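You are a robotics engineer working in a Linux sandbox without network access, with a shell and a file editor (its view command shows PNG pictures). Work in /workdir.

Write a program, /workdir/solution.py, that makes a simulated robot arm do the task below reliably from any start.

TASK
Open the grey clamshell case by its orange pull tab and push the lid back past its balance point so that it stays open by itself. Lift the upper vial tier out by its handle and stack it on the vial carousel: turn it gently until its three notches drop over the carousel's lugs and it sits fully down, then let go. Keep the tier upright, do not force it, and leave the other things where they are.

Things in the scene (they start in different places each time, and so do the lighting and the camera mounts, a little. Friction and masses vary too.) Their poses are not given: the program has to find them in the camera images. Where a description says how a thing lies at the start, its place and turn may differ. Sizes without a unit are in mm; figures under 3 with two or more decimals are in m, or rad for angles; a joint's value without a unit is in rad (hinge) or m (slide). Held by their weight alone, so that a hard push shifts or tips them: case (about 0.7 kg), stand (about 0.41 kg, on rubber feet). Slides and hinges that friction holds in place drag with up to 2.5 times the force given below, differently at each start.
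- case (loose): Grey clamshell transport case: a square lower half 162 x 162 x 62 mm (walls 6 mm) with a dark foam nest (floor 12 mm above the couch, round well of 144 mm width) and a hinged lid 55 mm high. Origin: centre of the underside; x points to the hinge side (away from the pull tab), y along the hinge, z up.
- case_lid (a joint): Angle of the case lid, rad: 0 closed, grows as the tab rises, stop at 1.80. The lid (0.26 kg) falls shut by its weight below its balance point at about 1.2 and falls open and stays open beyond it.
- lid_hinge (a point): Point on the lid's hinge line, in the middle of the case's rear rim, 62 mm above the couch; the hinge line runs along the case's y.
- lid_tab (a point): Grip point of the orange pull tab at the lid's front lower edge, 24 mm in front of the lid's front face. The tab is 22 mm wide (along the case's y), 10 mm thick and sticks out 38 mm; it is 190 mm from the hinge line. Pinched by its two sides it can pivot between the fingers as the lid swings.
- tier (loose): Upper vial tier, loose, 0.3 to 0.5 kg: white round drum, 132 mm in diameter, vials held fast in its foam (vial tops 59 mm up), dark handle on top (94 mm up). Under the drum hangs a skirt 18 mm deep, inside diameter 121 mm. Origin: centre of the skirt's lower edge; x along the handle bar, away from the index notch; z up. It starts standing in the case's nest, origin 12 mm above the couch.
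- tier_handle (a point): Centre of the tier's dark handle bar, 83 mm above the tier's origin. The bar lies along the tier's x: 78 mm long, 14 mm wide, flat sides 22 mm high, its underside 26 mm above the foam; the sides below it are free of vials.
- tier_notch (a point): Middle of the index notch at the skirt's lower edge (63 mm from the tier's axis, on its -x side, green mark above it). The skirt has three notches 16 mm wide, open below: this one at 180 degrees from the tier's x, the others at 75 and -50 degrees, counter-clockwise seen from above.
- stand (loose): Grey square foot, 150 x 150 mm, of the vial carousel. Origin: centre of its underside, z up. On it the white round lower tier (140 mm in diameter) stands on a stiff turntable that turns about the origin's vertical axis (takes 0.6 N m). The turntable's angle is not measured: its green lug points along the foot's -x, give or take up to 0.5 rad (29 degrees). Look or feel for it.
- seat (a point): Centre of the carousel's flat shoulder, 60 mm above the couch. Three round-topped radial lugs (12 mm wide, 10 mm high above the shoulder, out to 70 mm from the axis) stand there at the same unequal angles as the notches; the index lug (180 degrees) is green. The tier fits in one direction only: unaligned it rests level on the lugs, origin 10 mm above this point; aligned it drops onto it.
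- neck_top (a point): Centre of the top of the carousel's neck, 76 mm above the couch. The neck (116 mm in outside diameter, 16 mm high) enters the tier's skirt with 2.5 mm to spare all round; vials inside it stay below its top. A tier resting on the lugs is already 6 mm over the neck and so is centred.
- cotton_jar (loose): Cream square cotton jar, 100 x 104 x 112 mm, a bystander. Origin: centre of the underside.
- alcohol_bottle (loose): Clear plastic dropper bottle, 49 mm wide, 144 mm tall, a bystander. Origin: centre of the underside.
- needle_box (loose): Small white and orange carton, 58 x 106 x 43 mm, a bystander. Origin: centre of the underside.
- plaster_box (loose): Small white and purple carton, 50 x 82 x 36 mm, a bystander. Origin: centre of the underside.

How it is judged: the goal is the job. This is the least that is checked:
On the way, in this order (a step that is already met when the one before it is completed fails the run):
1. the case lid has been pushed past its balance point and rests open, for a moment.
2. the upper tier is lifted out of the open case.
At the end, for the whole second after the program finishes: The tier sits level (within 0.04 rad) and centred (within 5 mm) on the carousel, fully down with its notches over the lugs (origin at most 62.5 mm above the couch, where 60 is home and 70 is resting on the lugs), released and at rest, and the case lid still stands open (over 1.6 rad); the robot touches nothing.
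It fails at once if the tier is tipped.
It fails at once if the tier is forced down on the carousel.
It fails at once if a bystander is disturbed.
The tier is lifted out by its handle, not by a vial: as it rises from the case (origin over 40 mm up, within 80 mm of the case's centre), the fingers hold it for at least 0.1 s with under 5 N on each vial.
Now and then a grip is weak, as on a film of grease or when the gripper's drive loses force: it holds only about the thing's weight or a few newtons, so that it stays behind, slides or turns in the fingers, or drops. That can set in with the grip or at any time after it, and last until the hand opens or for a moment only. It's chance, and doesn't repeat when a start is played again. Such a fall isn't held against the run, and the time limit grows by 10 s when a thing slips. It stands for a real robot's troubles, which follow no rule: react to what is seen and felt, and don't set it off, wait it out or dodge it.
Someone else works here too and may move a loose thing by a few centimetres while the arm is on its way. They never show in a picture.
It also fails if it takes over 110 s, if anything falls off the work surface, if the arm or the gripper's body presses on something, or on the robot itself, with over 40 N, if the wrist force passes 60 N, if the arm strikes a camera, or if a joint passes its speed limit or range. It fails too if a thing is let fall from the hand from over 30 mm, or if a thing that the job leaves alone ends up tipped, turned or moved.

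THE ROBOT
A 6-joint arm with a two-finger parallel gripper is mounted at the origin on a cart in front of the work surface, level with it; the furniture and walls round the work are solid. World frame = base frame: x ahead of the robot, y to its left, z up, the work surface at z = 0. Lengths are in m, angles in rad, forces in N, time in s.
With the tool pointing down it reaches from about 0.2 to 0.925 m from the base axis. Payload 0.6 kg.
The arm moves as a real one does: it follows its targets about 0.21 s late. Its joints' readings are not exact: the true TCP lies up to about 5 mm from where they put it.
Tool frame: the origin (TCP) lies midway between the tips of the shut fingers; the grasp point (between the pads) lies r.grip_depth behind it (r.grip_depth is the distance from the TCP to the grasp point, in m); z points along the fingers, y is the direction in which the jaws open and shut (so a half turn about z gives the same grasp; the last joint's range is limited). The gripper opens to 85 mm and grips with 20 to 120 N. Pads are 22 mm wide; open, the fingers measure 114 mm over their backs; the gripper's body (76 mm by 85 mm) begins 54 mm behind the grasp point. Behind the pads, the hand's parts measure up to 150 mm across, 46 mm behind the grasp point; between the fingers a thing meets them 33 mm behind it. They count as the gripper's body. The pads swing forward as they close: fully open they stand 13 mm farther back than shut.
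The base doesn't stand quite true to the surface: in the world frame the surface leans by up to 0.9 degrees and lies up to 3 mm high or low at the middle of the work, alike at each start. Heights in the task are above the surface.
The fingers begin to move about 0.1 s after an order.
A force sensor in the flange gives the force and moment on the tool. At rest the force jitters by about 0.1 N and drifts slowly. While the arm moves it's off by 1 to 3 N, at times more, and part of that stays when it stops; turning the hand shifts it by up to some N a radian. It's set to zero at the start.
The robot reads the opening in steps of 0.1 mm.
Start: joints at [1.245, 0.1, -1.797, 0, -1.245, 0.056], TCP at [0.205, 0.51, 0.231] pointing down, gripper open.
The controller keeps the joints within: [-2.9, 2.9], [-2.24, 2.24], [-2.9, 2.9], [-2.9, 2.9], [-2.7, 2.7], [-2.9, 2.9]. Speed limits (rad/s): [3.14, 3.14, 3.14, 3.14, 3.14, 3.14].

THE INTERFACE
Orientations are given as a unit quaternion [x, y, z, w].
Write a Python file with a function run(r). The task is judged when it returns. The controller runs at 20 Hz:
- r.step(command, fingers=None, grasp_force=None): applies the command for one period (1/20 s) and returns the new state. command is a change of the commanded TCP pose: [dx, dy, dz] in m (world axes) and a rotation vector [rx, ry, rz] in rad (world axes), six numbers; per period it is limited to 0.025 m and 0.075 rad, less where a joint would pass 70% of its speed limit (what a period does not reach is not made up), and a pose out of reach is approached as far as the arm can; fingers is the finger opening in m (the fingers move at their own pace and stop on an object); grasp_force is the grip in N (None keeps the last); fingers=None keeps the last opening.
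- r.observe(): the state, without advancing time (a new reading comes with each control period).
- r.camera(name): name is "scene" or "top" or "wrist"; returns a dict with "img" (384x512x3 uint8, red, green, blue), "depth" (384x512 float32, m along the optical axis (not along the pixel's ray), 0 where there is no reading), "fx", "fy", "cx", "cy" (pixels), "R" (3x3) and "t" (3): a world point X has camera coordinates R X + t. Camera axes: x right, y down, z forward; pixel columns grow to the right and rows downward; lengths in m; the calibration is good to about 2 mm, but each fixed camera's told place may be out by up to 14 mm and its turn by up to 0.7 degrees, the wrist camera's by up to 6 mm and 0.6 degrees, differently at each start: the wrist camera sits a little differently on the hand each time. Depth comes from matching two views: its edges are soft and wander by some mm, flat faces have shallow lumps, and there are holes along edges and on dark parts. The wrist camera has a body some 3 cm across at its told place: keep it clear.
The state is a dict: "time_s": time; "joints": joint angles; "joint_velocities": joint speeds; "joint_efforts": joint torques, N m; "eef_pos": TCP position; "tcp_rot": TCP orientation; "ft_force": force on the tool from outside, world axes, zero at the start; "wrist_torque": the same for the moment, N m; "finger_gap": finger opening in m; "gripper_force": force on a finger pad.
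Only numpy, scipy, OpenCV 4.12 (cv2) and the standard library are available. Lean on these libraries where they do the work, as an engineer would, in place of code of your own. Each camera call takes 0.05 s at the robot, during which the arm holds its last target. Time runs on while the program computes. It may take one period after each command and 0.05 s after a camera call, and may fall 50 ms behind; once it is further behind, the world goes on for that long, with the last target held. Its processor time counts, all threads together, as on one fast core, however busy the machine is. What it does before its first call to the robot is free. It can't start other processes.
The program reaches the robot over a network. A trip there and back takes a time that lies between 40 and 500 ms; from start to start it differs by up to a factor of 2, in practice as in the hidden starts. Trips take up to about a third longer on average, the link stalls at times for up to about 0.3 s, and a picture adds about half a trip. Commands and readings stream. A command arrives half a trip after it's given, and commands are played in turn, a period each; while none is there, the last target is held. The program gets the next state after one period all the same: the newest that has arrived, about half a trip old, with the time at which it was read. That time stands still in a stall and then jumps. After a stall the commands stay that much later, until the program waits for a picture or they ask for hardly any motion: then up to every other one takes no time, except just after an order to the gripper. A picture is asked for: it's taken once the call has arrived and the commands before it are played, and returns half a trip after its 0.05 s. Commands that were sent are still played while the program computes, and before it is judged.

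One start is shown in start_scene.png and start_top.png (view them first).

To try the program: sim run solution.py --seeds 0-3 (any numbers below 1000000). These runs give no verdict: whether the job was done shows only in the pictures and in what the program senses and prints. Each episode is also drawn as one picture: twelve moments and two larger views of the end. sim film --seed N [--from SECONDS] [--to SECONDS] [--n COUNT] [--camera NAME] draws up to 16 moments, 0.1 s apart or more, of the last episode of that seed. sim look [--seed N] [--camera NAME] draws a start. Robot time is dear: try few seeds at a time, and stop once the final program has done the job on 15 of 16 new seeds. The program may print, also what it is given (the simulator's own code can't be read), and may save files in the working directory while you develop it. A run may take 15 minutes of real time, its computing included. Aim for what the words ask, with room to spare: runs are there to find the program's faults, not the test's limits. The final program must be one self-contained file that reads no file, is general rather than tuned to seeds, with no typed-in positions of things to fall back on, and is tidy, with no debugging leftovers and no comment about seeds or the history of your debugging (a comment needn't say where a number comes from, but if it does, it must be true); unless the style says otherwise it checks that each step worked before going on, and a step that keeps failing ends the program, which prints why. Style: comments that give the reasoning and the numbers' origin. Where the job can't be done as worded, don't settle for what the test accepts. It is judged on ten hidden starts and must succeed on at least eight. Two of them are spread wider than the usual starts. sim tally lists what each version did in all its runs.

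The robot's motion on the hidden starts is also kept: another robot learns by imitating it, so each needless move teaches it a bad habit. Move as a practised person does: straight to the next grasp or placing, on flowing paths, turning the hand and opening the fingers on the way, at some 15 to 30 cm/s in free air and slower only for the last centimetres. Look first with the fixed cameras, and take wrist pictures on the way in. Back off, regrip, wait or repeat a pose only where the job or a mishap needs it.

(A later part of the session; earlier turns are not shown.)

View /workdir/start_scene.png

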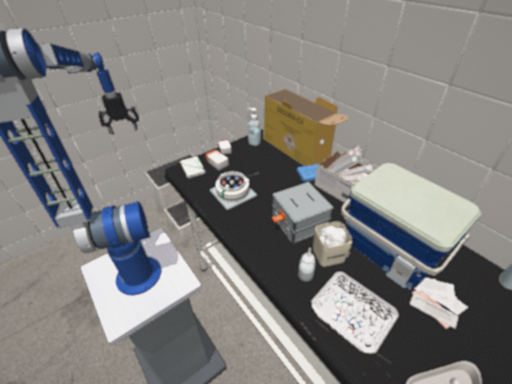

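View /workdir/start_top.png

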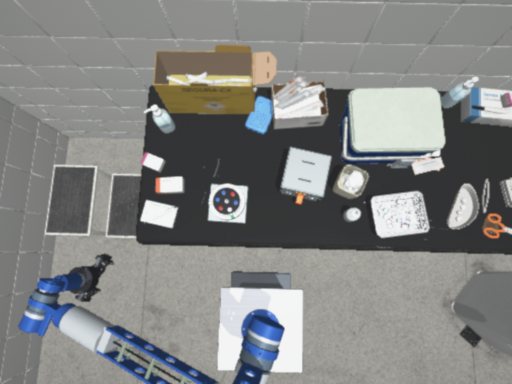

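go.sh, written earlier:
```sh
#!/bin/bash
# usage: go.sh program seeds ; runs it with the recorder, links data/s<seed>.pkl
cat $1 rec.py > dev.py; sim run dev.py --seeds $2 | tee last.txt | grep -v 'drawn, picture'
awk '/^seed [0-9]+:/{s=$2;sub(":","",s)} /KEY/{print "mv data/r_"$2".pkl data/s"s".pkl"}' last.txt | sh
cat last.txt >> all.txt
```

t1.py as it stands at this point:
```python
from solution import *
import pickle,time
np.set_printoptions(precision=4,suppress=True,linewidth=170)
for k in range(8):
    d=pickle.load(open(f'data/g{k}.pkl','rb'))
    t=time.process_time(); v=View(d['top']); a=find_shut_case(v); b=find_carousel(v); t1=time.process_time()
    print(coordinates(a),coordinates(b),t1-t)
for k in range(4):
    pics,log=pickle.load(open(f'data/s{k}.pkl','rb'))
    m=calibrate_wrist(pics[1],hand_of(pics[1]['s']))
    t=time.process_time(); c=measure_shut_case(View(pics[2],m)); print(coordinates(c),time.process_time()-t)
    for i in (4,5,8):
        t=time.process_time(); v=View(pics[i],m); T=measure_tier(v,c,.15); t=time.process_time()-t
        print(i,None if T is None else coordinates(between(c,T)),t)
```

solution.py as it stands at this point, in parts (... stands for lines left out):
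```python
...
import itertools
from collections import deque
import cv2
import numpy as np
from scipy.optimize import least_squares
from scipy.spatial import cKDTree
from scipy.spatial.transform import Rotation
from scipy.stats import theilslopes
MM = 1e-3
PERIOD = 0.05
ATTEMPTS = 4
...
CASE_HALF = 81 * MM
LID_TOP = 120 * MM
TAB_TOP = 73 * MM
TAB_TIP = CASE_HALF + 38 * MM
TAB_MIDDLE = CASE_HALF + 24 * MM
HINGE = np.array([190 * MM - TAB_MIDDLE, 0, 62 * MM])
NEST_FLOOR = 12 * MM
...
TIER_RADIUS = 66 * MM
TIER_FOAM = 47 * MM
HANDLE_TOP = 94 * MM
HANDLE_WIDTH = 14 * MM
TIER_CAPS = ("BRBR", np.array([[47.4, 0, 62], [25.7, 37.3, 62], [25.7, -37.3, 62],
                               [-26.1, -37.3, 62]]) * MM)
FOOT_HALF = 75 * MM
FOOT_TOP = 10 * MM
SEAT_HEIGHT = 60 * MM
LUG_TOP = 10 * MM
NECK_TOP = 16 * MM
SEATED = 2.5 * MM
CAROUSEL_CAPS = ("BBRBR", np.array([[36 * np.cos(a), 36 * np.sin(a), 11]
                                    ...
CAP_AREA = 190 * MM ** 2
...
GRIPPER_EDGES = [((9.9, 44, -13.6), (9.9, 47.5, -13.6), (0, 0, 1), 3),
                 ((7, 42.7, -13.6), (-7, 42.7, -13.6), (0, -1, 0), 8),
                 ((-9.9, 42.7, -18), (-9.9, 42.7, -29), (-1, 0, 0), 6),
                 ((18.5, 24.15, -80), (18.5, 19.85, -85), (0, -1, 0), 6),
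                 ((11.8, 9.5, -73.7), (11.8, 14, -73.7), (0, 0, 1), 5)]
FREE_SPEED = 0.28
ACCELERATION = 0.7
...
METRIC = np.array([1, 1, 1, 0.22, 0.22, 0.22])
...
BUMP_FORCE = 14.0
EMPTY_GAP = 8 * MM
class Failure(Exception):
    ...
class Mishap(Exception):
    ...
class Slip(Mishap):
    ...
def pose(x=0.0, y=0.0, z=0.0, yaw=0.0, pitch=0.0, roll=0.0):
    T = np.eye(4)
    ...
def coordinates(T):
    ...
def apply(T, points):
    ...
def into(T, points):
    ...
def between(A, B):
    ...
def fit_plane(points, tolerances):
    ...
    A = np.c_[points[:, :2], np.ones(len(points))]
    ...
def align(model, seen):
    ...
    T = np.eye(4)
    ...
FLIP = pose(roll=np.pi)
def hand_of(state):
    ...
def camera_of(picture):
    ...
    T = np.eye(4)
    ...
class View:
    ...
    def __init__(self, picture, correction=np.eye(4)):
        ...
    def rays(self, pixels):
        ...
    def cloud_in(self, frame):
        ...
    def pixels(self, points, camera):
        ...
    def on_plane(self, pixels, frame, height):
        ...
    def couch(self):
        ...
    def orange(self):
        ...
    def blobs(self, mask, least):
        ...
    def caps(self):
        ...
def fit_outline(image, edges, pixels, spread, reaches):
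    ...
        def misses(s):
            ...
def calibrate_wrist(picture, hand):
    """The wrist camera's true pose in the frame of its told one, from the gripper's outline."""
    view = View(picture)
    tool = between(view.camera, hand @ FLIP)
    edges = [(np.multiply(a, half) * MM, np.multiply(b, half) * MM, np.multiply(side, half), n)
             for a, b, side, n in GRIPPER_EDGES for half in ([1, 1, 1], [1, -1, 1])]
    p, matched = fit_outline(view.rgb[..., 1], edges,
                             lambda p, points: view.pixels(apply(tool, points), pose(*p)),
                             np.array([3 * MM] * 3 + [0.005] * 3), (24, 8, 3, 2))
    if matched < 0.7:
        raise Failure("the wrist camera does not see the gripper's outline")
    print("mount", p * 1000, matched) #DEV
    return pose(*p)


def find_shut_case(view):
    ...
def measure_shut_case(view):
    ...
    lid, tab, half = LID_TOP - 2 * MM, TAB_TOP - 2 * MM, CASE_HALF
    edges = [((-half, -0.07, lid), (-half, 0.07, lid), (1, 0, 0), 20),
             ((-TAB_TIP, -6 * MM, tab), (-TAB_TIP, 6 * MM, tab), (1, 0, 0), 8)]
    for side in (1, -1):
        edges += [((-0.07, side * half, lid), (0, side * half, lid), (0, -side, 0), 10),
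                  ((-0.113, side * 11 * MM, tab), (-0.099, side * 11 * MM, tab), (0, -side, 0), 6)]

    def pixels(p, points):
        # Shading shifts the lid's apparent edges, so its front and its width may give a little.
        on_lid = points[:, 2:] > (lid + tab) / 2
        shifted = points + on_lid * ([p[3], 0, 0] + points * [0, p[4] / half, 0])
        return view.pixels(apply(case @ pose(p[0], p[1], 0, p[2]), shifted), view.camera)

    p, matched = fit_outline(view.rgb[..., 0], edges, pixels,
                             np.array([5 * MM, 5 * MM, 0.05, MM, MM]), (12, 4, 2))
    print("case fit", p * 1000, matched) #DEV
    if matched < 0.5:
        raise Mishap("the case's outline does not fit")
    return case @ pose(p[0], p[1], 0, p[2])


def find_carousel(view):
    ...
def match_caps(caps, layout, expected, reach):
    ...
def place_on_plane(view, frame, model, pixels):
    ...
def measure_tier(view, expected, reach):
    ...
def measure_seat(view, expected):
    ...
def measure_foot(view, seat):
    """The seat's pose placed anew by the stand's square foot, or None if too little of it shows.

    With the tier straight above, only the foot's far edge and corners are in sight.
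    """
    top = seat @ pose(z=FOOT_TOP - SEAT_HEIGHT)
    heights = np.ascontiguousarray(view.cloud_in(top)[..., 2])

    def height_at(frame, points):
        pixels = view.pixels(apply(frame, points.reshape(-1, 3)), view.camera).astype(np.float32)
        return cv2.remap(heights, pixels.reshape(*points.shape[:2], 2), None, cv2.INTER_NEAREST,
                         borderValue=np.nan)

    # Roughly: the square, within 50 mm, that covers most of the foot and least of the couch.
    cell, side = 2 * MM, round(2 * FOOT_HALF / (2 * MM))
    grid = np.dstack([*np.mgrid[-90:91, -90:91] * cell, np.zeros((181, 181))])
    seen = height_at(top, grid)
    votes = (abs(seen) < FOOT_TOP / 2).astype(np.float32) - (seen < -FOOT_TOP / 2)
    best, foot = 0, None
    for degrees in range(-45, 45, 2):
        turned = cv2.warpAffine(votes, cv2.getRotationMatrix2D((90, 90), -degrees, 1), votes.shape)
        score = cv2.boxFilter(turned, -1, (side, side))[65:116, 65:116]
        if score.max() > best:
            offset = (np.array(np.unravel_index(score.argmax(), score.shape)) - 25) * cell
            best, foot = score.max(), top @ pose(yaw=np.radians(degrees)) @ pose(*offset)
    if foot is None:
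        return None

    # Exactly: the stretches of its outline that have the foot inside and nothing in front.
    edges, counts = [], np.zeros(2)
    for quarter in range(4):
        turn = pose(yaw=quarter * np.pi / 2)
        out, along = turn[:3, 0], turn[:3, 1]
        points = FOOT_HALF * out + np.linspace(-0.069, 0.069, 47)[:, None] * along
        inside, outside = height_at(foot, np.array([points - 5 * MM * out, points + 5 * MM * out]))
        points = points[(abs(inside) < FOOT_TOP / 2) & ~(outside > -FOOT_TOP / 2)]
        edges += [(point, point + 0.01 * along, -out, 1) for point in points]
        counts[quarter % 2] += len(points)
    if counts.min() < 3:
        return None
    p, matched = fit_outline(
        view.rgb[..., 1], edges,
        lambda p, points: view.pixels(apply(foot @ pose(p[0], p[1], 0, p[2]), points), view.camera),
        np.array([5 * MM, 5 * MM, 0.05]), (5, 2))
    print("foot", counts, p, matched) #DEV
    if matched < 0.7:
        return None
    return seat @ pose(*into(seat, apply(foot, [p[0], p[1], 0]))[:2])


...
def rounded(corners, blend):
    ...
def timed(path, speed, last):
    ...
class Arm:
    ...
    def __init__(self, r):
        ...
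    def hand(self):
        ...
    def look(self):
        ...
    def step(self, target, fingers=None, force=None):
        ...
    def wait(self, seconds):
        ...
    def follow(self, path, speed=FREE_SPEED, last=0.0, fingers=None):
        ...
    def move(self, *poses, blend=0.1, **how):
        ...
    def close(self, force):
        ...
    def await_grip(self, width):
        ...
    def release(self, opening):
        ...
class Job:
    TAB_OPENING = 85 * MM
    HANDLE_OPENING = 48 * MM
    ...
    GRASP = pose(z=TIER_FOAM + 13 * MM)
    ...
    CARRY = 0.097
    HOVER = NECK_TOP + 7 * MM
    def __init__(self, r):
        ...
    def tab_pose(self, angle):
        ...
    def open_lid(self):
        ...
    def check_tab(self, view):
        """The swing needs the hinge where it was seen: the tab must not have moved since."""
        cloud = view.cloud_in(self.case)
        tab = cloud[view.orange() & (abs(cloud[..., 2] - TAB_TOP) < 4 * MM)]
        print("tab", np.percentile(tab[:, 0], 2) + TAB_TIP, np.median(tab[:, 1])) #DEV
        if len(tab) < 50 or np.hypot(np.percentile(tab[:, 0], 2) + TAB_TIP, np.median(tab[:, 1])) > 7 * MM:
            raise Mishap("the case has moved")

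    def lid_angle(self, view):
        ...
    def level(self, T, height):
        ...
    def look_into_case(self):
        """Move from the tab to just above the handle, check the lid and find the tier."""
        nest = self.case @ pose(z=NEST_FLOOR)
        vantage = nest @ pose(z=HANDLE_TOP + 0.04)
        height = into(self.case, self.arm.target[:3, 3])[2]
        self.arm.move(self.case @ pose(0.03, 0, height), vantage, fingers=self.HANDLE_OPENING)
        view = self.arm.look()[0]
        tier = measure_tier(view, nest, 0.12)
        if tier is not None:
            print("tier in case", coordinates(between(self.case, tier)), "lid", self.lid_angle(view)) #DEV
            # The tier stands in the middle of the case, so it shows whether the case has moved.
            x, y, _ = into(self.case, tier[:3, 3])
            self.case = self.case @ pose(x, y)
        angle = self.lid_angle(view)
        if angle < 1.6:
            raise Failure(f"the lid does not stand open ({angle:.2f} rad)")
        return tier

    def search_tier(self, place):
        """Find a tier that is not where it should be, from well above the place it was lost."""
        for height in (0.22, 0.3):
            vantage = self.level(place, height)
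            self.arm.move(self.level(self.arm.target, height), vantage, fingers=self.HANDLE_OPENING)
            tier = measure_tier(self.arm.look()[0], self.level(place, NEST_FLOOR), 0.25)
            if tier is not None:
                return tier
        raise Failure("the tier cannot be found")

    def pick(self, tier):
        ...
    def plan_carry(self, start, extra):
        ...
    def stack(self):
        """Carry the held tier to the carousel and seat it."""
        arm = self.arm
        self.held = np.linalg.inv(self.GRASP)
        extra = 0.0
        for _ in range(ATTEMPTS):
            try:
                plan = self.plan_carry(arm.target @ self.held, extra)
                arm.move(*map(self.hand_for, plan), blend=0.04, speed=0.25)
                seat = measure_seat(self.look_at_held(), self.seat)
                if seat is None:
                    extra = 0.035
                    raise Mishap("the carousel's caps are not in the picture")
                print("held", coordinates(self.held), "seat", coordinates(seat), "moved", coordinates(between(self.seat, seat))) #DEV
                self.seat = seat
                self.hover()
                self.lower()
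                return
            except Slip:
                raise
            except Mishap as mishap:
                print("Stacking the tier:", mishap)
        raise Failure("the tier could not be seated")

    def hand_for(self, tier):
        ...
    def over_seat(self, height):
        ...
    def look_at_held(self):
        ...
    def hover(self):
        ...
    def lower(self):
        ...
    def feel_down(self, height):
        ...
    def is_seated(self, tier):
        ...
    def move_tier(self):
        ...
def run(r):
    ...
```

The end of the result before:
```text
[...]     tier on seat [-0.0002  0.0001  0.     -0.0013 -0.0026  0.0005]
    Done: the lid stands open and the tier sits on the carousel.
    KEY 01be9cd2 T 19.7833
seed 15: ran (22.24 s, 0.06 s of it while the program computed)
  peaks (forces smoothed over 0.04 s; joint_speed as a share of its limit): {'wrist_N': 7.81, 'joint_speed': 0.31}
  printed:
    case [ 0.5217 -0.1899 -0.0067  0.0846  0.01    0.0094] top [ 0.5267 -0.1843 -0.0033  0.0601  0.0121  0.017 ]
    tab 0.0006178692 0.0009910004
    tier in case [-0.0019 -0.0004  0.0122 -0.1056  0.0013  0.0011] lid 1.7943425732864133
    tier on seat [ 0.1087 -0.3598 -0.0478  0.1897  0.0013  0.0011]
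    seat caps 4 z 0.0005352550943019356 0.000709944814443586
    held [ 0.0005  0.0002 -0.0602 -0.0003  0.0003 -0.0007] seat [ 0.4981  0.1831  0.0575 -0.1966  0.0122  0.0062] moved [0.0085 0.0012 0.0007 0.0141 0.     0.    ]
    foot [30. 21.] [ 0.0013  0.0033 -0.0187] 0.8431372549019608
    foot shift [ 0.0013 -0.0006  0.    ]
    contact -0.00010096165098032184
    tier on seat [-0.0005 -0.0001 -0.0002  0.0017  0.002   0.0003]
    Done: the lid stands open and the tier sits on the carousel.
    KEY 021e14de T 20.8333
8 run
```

```bash
cd /workdir; cat > t2.py <<'E'
import solution
from solution import *
import pickle,time,sys
np.set_printoptions(precision=4,suppress=True,linewidth=170)
A=[]
for k in (10,11,12,13,14,15):
    pics,log=pickle.load(open(f'data/s{k}.pkl','rb'))
    m=calibrate_wrist(pics[1],hand_of(pics[1]['s'])); case=measure_shut_case(View(pics[2],m))
    top=find_carousel(View(pics[0])); x,y,_,yaw,_,_=coordinates(between(case,top)); ex=case@pose(x,y,.06,yaw)
    s0=measure_seat(View(pics[5],m),ex); v=View(pics[6],m)
    old=solution.fit_outline; K={}
    def spy(im,e,px,sp,re):
        p,mt=old(im,e,px,sp,re); K['u']=px(p,np.array([a[0] for a in e])); return p,mt
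    solution.fit_outline=spy; f=measure_foot(v,s0); solution.fit_outline=old
    print('==',coordinates(between(s0,f))[:2]*1e3)
    im=cv2.resize(pics[6]['img'][60:180,130:360,::-1],None,fx=4,fy=4,interpolation=cv2.INTER_CUBIC)
    for u in K['u']: cv2.circle(im,tuple(((u-[130,60])*4+1.5).round().astype(int)),1,(0,0,255),-1)
    A.append(im)
cv2.imwrite('a.png',np.hstack([np.vstack(A[:3]),np.vstack(A[3:])]))
E
python3 t2.py | grep -e == -e foot; cp pics/$(ls -t pics | grep _15.png| head -1) b.png
```

View /workdir/a.png

View /workdir/b.png

```text
foot [37. 20.] [ 0.0003  0.0009 -0.0054] 0.8596491228070176
== [-0.0755 -1.189 ]
foot [31. 23.] [ 0.0023 -0.0005 -0.0015] 0.8148148148148148
== [-0.0311  1.5636]
foot [30. 21.] [-0.0003  0.0003  0.0145] 0.8431372549019608
== [-0.3375  0.2427]
foot [38. 22.] [-0.0002  0.0005  0.0077] 0.8333333333333334
== [-0.2563  0.4566]
foot [35. 20.] [ 0.0005  0.0007 -0.0112] 1.0
== [ 0.2172 -1.3511]
foot [30. 21.] [ 0.0013  0.0033 -0.0187] 0.8431372549019608
== [ 1.3419 -0.629 ]
```

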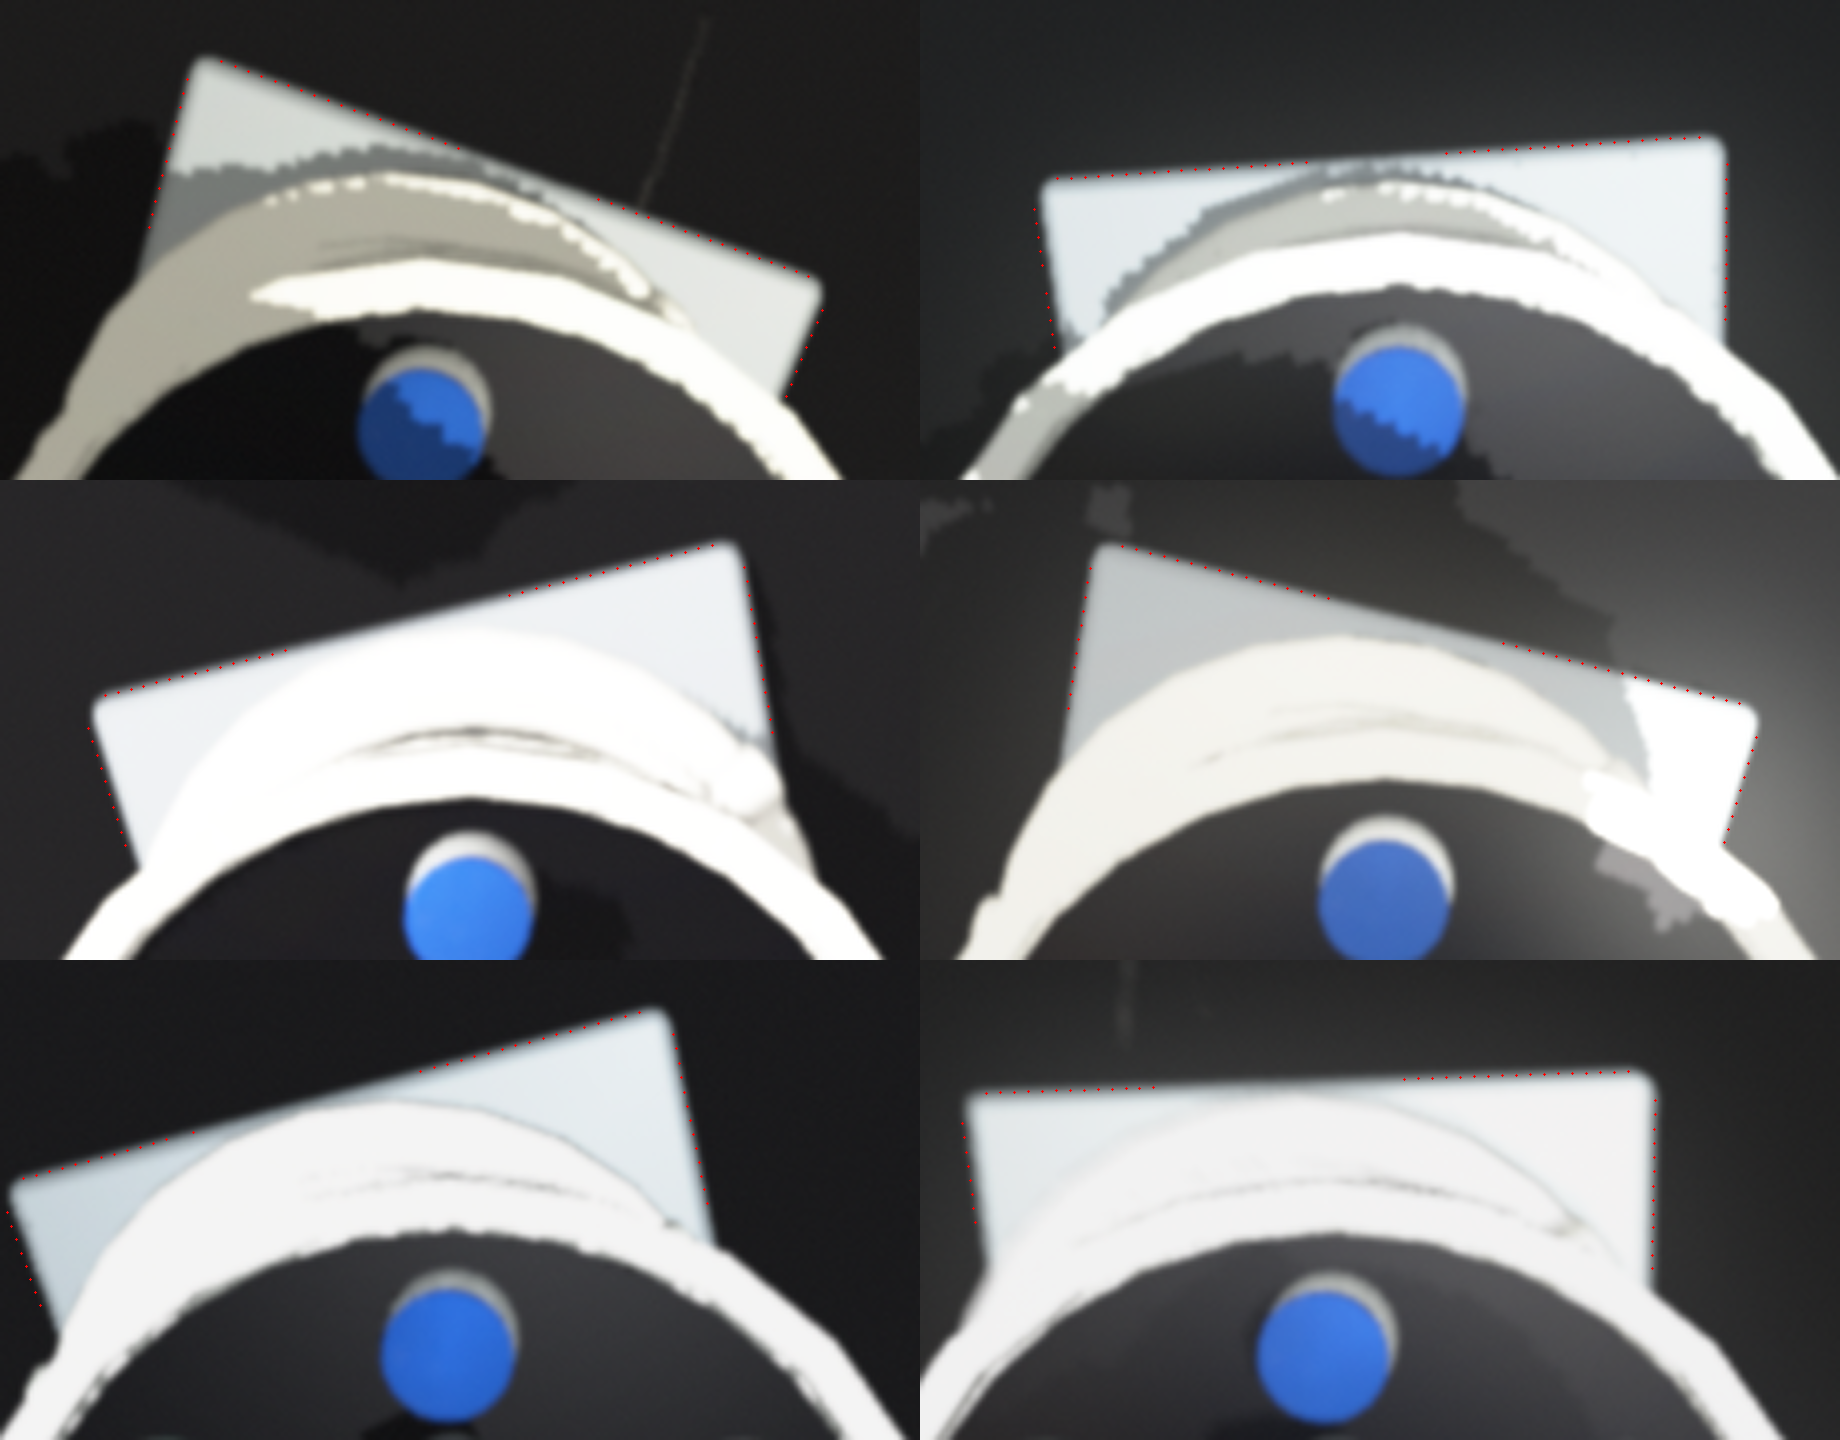

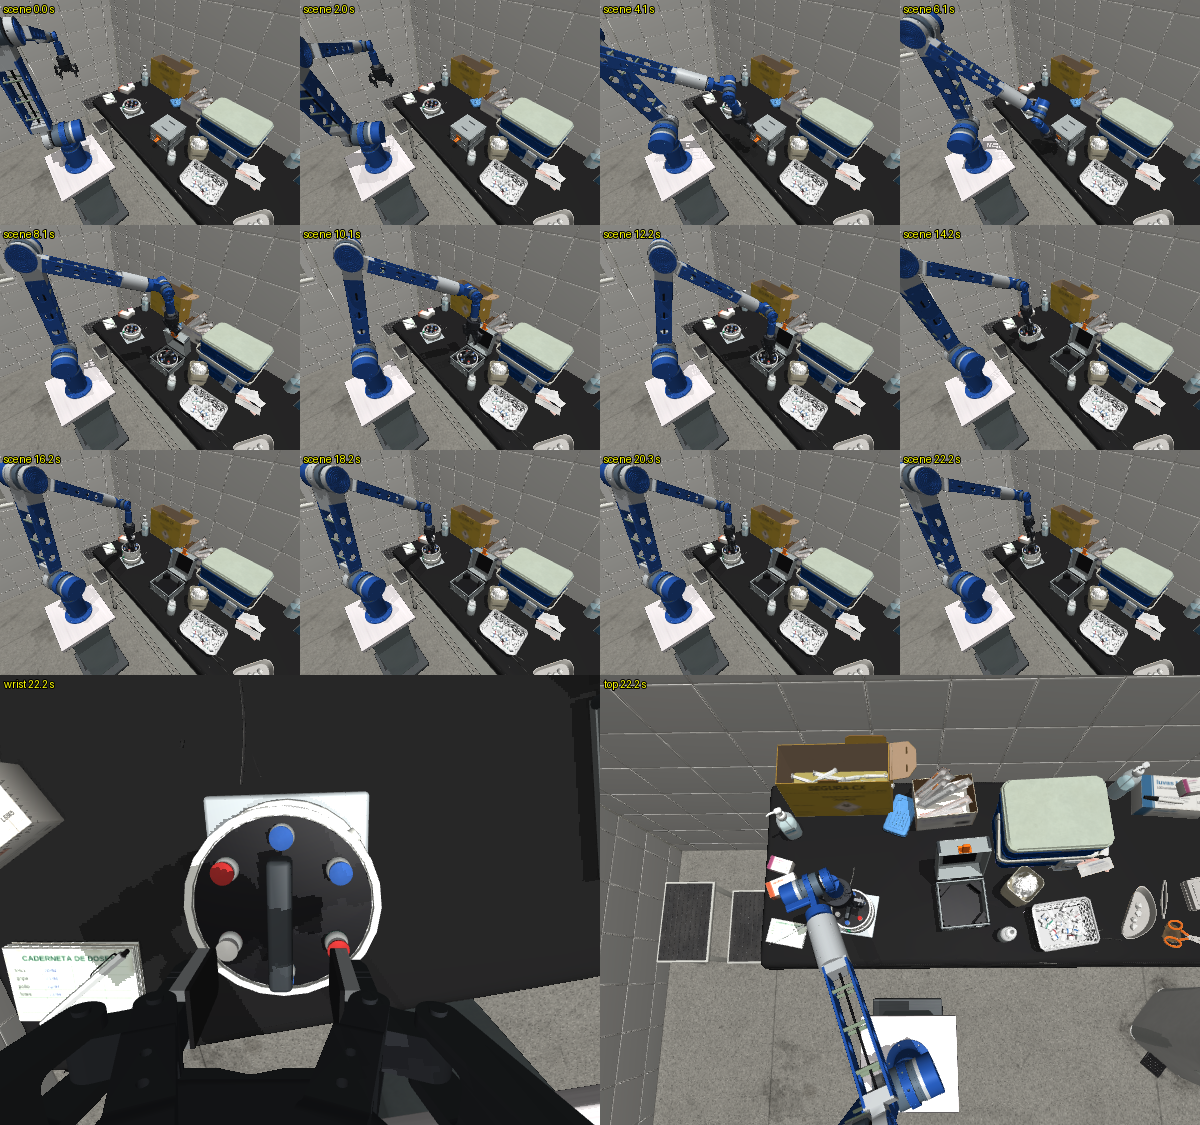

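```bash
cd /workdir; python3 - <<'E'
s=open('solution.py').read()
a=s.index("    p, matched = fit_outline(\n        view.rgb[..., 1], edges,"); b=s.index('    print("foot"')
s=s[:a]+'''
    def pixels(p, points):
        # The rounded edges make the foot look about 1 mm smaller each side, with the light.
        shrunk = points * (1 - (MM + p[3]) / FOOT_HALF)
        return view.pixels(apply(foot @ pose(p[0], p[1], 0, p[2]), shrunk), view.camera)

    p, matched = fit_outline(view.rgb[..., 1], edges, pixels,
                             np.array([5 * MM, 5 * MM, 0.05, 0.5 * MM]), (5, 2))
'''+s[b:]
s=s.replace('''        print("tab", np.percentile(tab[:, 0], 2) + TAB_TIP, np.median(tab[:, 1])) #DEV
        if len(tab) < 50 or np.hypot(np.percentile(tab[:, 0], 2) + TAB_TIP, np.median(tab[:, 1])) > 7 * MM:
            raise Mishap("the case has moved")
''','''        if len(tab) < 50:
            raise Mishap("the tab is not between the fingers")
        low, high = np.percentile(tab, [3, 97], axis=0)
        print("tab", low[0] + TAB_TIP, (low[1] + high[1]) / 2) #DEV
        if np.hypot(low[0] + TAB_TIP, (low[1] + high[1]) / 2) > 7 * MM:
            raise Mishap("the case has moved")
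''')
s=s.replace('''                    extra = 0.035
                    raise Mishap("the carousel's''','''                    raise Mishap("the carousel's''')
s=s.replace('''                print("Stacking the tier:", mishap)
''','''                print("Stacking the tier:", mishap)
                extra = 0.025  # look again from farther back and higher up
''')
s=s.replace("vantage, fingers=self.HANDLE_OPENING)\n            tier","vantage, blend=0.03)\n            tier")
open('solution.py','w').write(s)
E
python3 t2.py | grep -e == -e foot
cat > inj.py <<'E'

# test harness: faults
def _inject(kind,level):
    st={'n':0,'done':False}
    old=Arm.step
    def step(self,target,fingers=None,force=None):
        g=self.state['finger_gap']; p=target[:3,3]
        if self.holding and 'p0' not in st.setdefault(round(g*100),{}): st[round(g*100)]['p0']=p.copy()
        if self.holding and not st['done'] and round(g*100)==(2 if kind=='tab' else 1):
            d=p-st[round(g*100)]['p0']
            if (np.linalg.norm(d[:2]) if kind!='stay' else d[2])>level: st['done']=True; st['n']=10; print('INJECT',kind,self.state['time_s'])
        if st['n']>0:
            st['n']-=1; fingers=(.03 if kind=='tab' else .02) if st['n'] else 0.0
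        return old(self,target,fingers,force)
    Arm.step=step
def _yaw(e,dx=0):
    global measure_seat,measure_foot
    o=measure_seat; n=[0]
    def m(v,ex):
        s=o(v,ex); n[0]+=1
        return s@pose(dx,yaw=e) if n[0]==1 else s
    measure_seat=m
    if dx: measure_foot=lambda v,s:s
E
t(){ (cat solution.py inj.py; echo "$1") > f.py; echo "##### $1"; ./go.sh f.py $2 | grep -v -e mount -e "case fit" -e "^    foot" -e "seat caps"; }
t "_inject('tab',.02); _yaw(.07)" 16;  t "_inject('tab',.17); _yaw(-.16)" 17; t "_inject('stay',.001); _yaw(0,.004)" 18; t "_inject('drop',.14)" 15
```

```text
foot [37. 20.] [ 0.0011  0.0014 -0.0053 -0.0003] 1.0
== [ 0.7884 -0.9434]
foot [31. 23.] [ 0.0032 -0.0011 -0.0015 -0.0001] 1.0
== [1.0136 1.1653]
foot [30. 21.] [ 0.0008 -0.0006  0.0149  0.0001] 1.0
== [ 0.9015 -0.3584]
foot [38. 22.] [ 0.0008 -0.0002  0.0078  0.0001] 1.0
== [ 0.8579 -0.1924]
foot [35. 20.] [ 0.0008  0.0008 -0.0112 -0.0007] 1.0
== [ 0.5112 -1.3391]
foot [30. 21.] [ 0.0021  0.0027 -0.0187 -0.0002] 1.0
== [ 2.1797 -1.2071]
##### _inject('tab',.02); _yaw(.07)
seed 16: ran (29.1 s)
  peaks (forces smoothed over 0.04 s; joint_speed as a share of its limit): {'wrist_N': 6.15, 'joint_speed': 0.33}; upsets: ['stand was moved 20 mm at 17.9 s']
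  printed:
    case [ 0.6081 -0.1143 -0.0073 -0.0757  0.0108  0.0081] top [ 0.6051 -0.1263 -0.0026 -0.1089  0.006   0.0018]
    tab 0.00124645890295505 -8.326524402946234e-05
    INJECT tab 5.95
    Opening the lid: the grip has slipped
    case [ 0.6069 -0.1136 -0.0073 -0.0738  0.0109  0.008 ] top [ 0.6051 -0.1263 -0.0026 -0.1089  0.006   0.0018]
    tab 0.0012744002938270549 0.00020449585746973743
    tier in case [ 0.0015 -0.0002  0.0119 -0.2472 -0.0007  0.0011] lid 1.802720509884629
    tier on seat [-0.1616 -0.2379 -0.0481 -0.6935 -0.0007  0.0011]
    held [-0.0002  0.0002 -0.06    0.0028 -0.0001  0.0005] seat [0.7014 0.1599 0.0541 0.4393 0.0056 0.0123] moved [ 0.0243 -0.016  -0.      0.0668  0.      0.    ]
    contact 0.008526528129147955
    stopped 0.008526528129147955 -0.17032734276644035 2.177291242920487e-05
    contact 0.006048880681521353
    stopped 0.006048880681521353 -0.25066615924507324 -8.694771992834305e-06
    contact 0.00010019584962144695
    tier on seat [-0.0002  0.0005 -0.0002  0.0045 -0.0023  0.0019]
    Done: the lid stands open and the tier sits on the carousel.
    KEY 0107f539 T 27.7333
1 run
##### _inject('tab',.17); _yaw(-.16)
seed 17: ran (26.55 s)
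  peaks (forces smoothed over 0.04 s; joint_speed as a share of its limit): {'wrist_N': 13.38, 'joint_speed': 0.35}
  printed:
    case [ 0.6057  0.1009 -0.0046 -0.0664  0.0139  0.0071] top [ 0.5985  0.117  -0.0097 -0.0083  0.0132  0.014 ]
    tab 0.0015108200311660658 0.00021564216352999016
    INJECT tab 6.6167
    tier in case [ 0.0015 -0.0004  0.0122 -0.2936 -0.      0.0012] lid 1.8298292064862018
    tier on seat [ 0.1519  0.1636 -0.0478 -0.9943 -0.      0.0012]
    held [ 0.0001  0.0001 -0.0603  0.001  -0.0005 -0.0009] seat [ 0.5914 -0.1181  0.0532  0.3929  0.0093  0.0125] moved [ 0.0094 -0.0022 -0.0007 -0.2413  0.      0.    ]
    contact 0.009266345331880504
    stopped 0.009266345331880504 0.028521448880333033 9.590268926940038e-06
    Stacking the tier: the tier has stopped 9 mm above the seat
    held [ 0.      0.0001 -0.0602  0.0006  0.0009 -0.0004] seat [ 0.5912 -0.1178  0.0529  0.5504  0.0072  0.0138] moved [-0.      0.0003 -0.0003  0.1575  0.      0.    ]
    contact -0.00017070734460780668
    tier on seat [-0.0006 -0.0004 -0.0003  0.0004 -0.0015 -0.0014]
    Done: the lid stands open and the tier sits on the carousel.
    KEY 02825c5c T 25.1583
1 run
##### _inject('stay',.001); _yaw(0,.004)
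seed 18: ran (19.22 s)
  peaks (forces smoothed over 0.04 s; joint_speed as a share of its limit): {'wrist_N': 6.02, 'joint_speed': 0.31}; upsets: ['stand was moved 35 mm at 13.0 s']
  printed:
    case [ 0.5713 -0.0158 -0.0051 -0.2097  0.0087  0.007 ] top [ 0.5797 -0.0034 -0.0148 -0.2085  0.01    0.0161]
    tab 0.0007308809608221056 0.0005202953470870844
    tier in case [ 0.0008 -0.0004  0.0113  0.2828 -0.0001 -0.0014] lid 1.8249031678917715
    tier on seat [-0.1462 -0.1479 -0.0487 -0.3237 -0.0001 -0.0014]
    INJECT stay 11.575
    Moving the tier: the grip has slipped
    tier on seat [-0.1459 -0.1492 -0.0487 -0.3254 -0.0005  0.0014]
    Traceback (most recent call last):
      File "/workdir/dev.py", line 908, in run
        try: _run(w)
             ~~~~^^^
      File "/workdir/dev.py", line 868, in run
        job.move_tier()
        ~~~~~~~~~~~~~^^
      File "/workdir/dev.py", line 851, in move_tier
        self.stack()
        ~~~~~~~~~~^^
      File "/workdir/dev.py", line 743, in stack
        seat = measure_seat(self.look_at_held(), self.seat)
      File "/workdir/dev.py", line 892, in m
        return s@pose(dx,yaw=e) if n[0]==1 else s
               ~^~~~~~~~~~~~~~~
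    ValueError: matmul: Input operand 0 does not have enough dimensions (has 0, gufunc core with signature (n?,k),(k,m?)->(n?,m?) requires 1)
    
    KEY 02b1ff64 T 17.8167
1 run
##### _inject('drop',.14)
seed 15: ran (27.99 s)
  peaks (forces smoothed over 0.04 s; joint_speed as a share of its limit): {'wrist_N': 6.96, 'joint_speed': 0.41}
  printed:
    case [ 0.5216 -0.1899 -0.0067  0.0845  0.0104  0.0095] top [ 0.5267 -0.1843 -0.0033  0.0601  0.0121  0.017 ]
    tab 0.0011564176678657417 0.0011449511535465712
    tier in case [-0.0023 -0.0005  0.0122 -0.105   0.0011  0.0011] lid 1.7890232218103923
    tier on seat [ 0.1083 -0.3601 -0.0478  0.1902  0.0011  0.0011]
    INJECT drop 13.0083
    Moving the tier: the grip has slipped
    tier on seat [ 0.013  -0.2527 -0.0261  0.1867 -0.0857 -0.518 ]
    held [-0.0012  0.0003 -0.0601  0.0009  0.0023  0.0006] seat [ 0.4981  0.1828  0.0575 -0.1971  0.0126  0.0063] moved [0.0086 0.001  0.0007 0.0135 0.     0.    ]
    contact -0.00022433085371864614
    tier on seat [-0.0005 -0.     -0.0003 -0.0004  0.0016  0.0008]
    Done: the lid stands open and the tier sits on the carousel.
    KEY 021e14de T 26.5833
1 run
```

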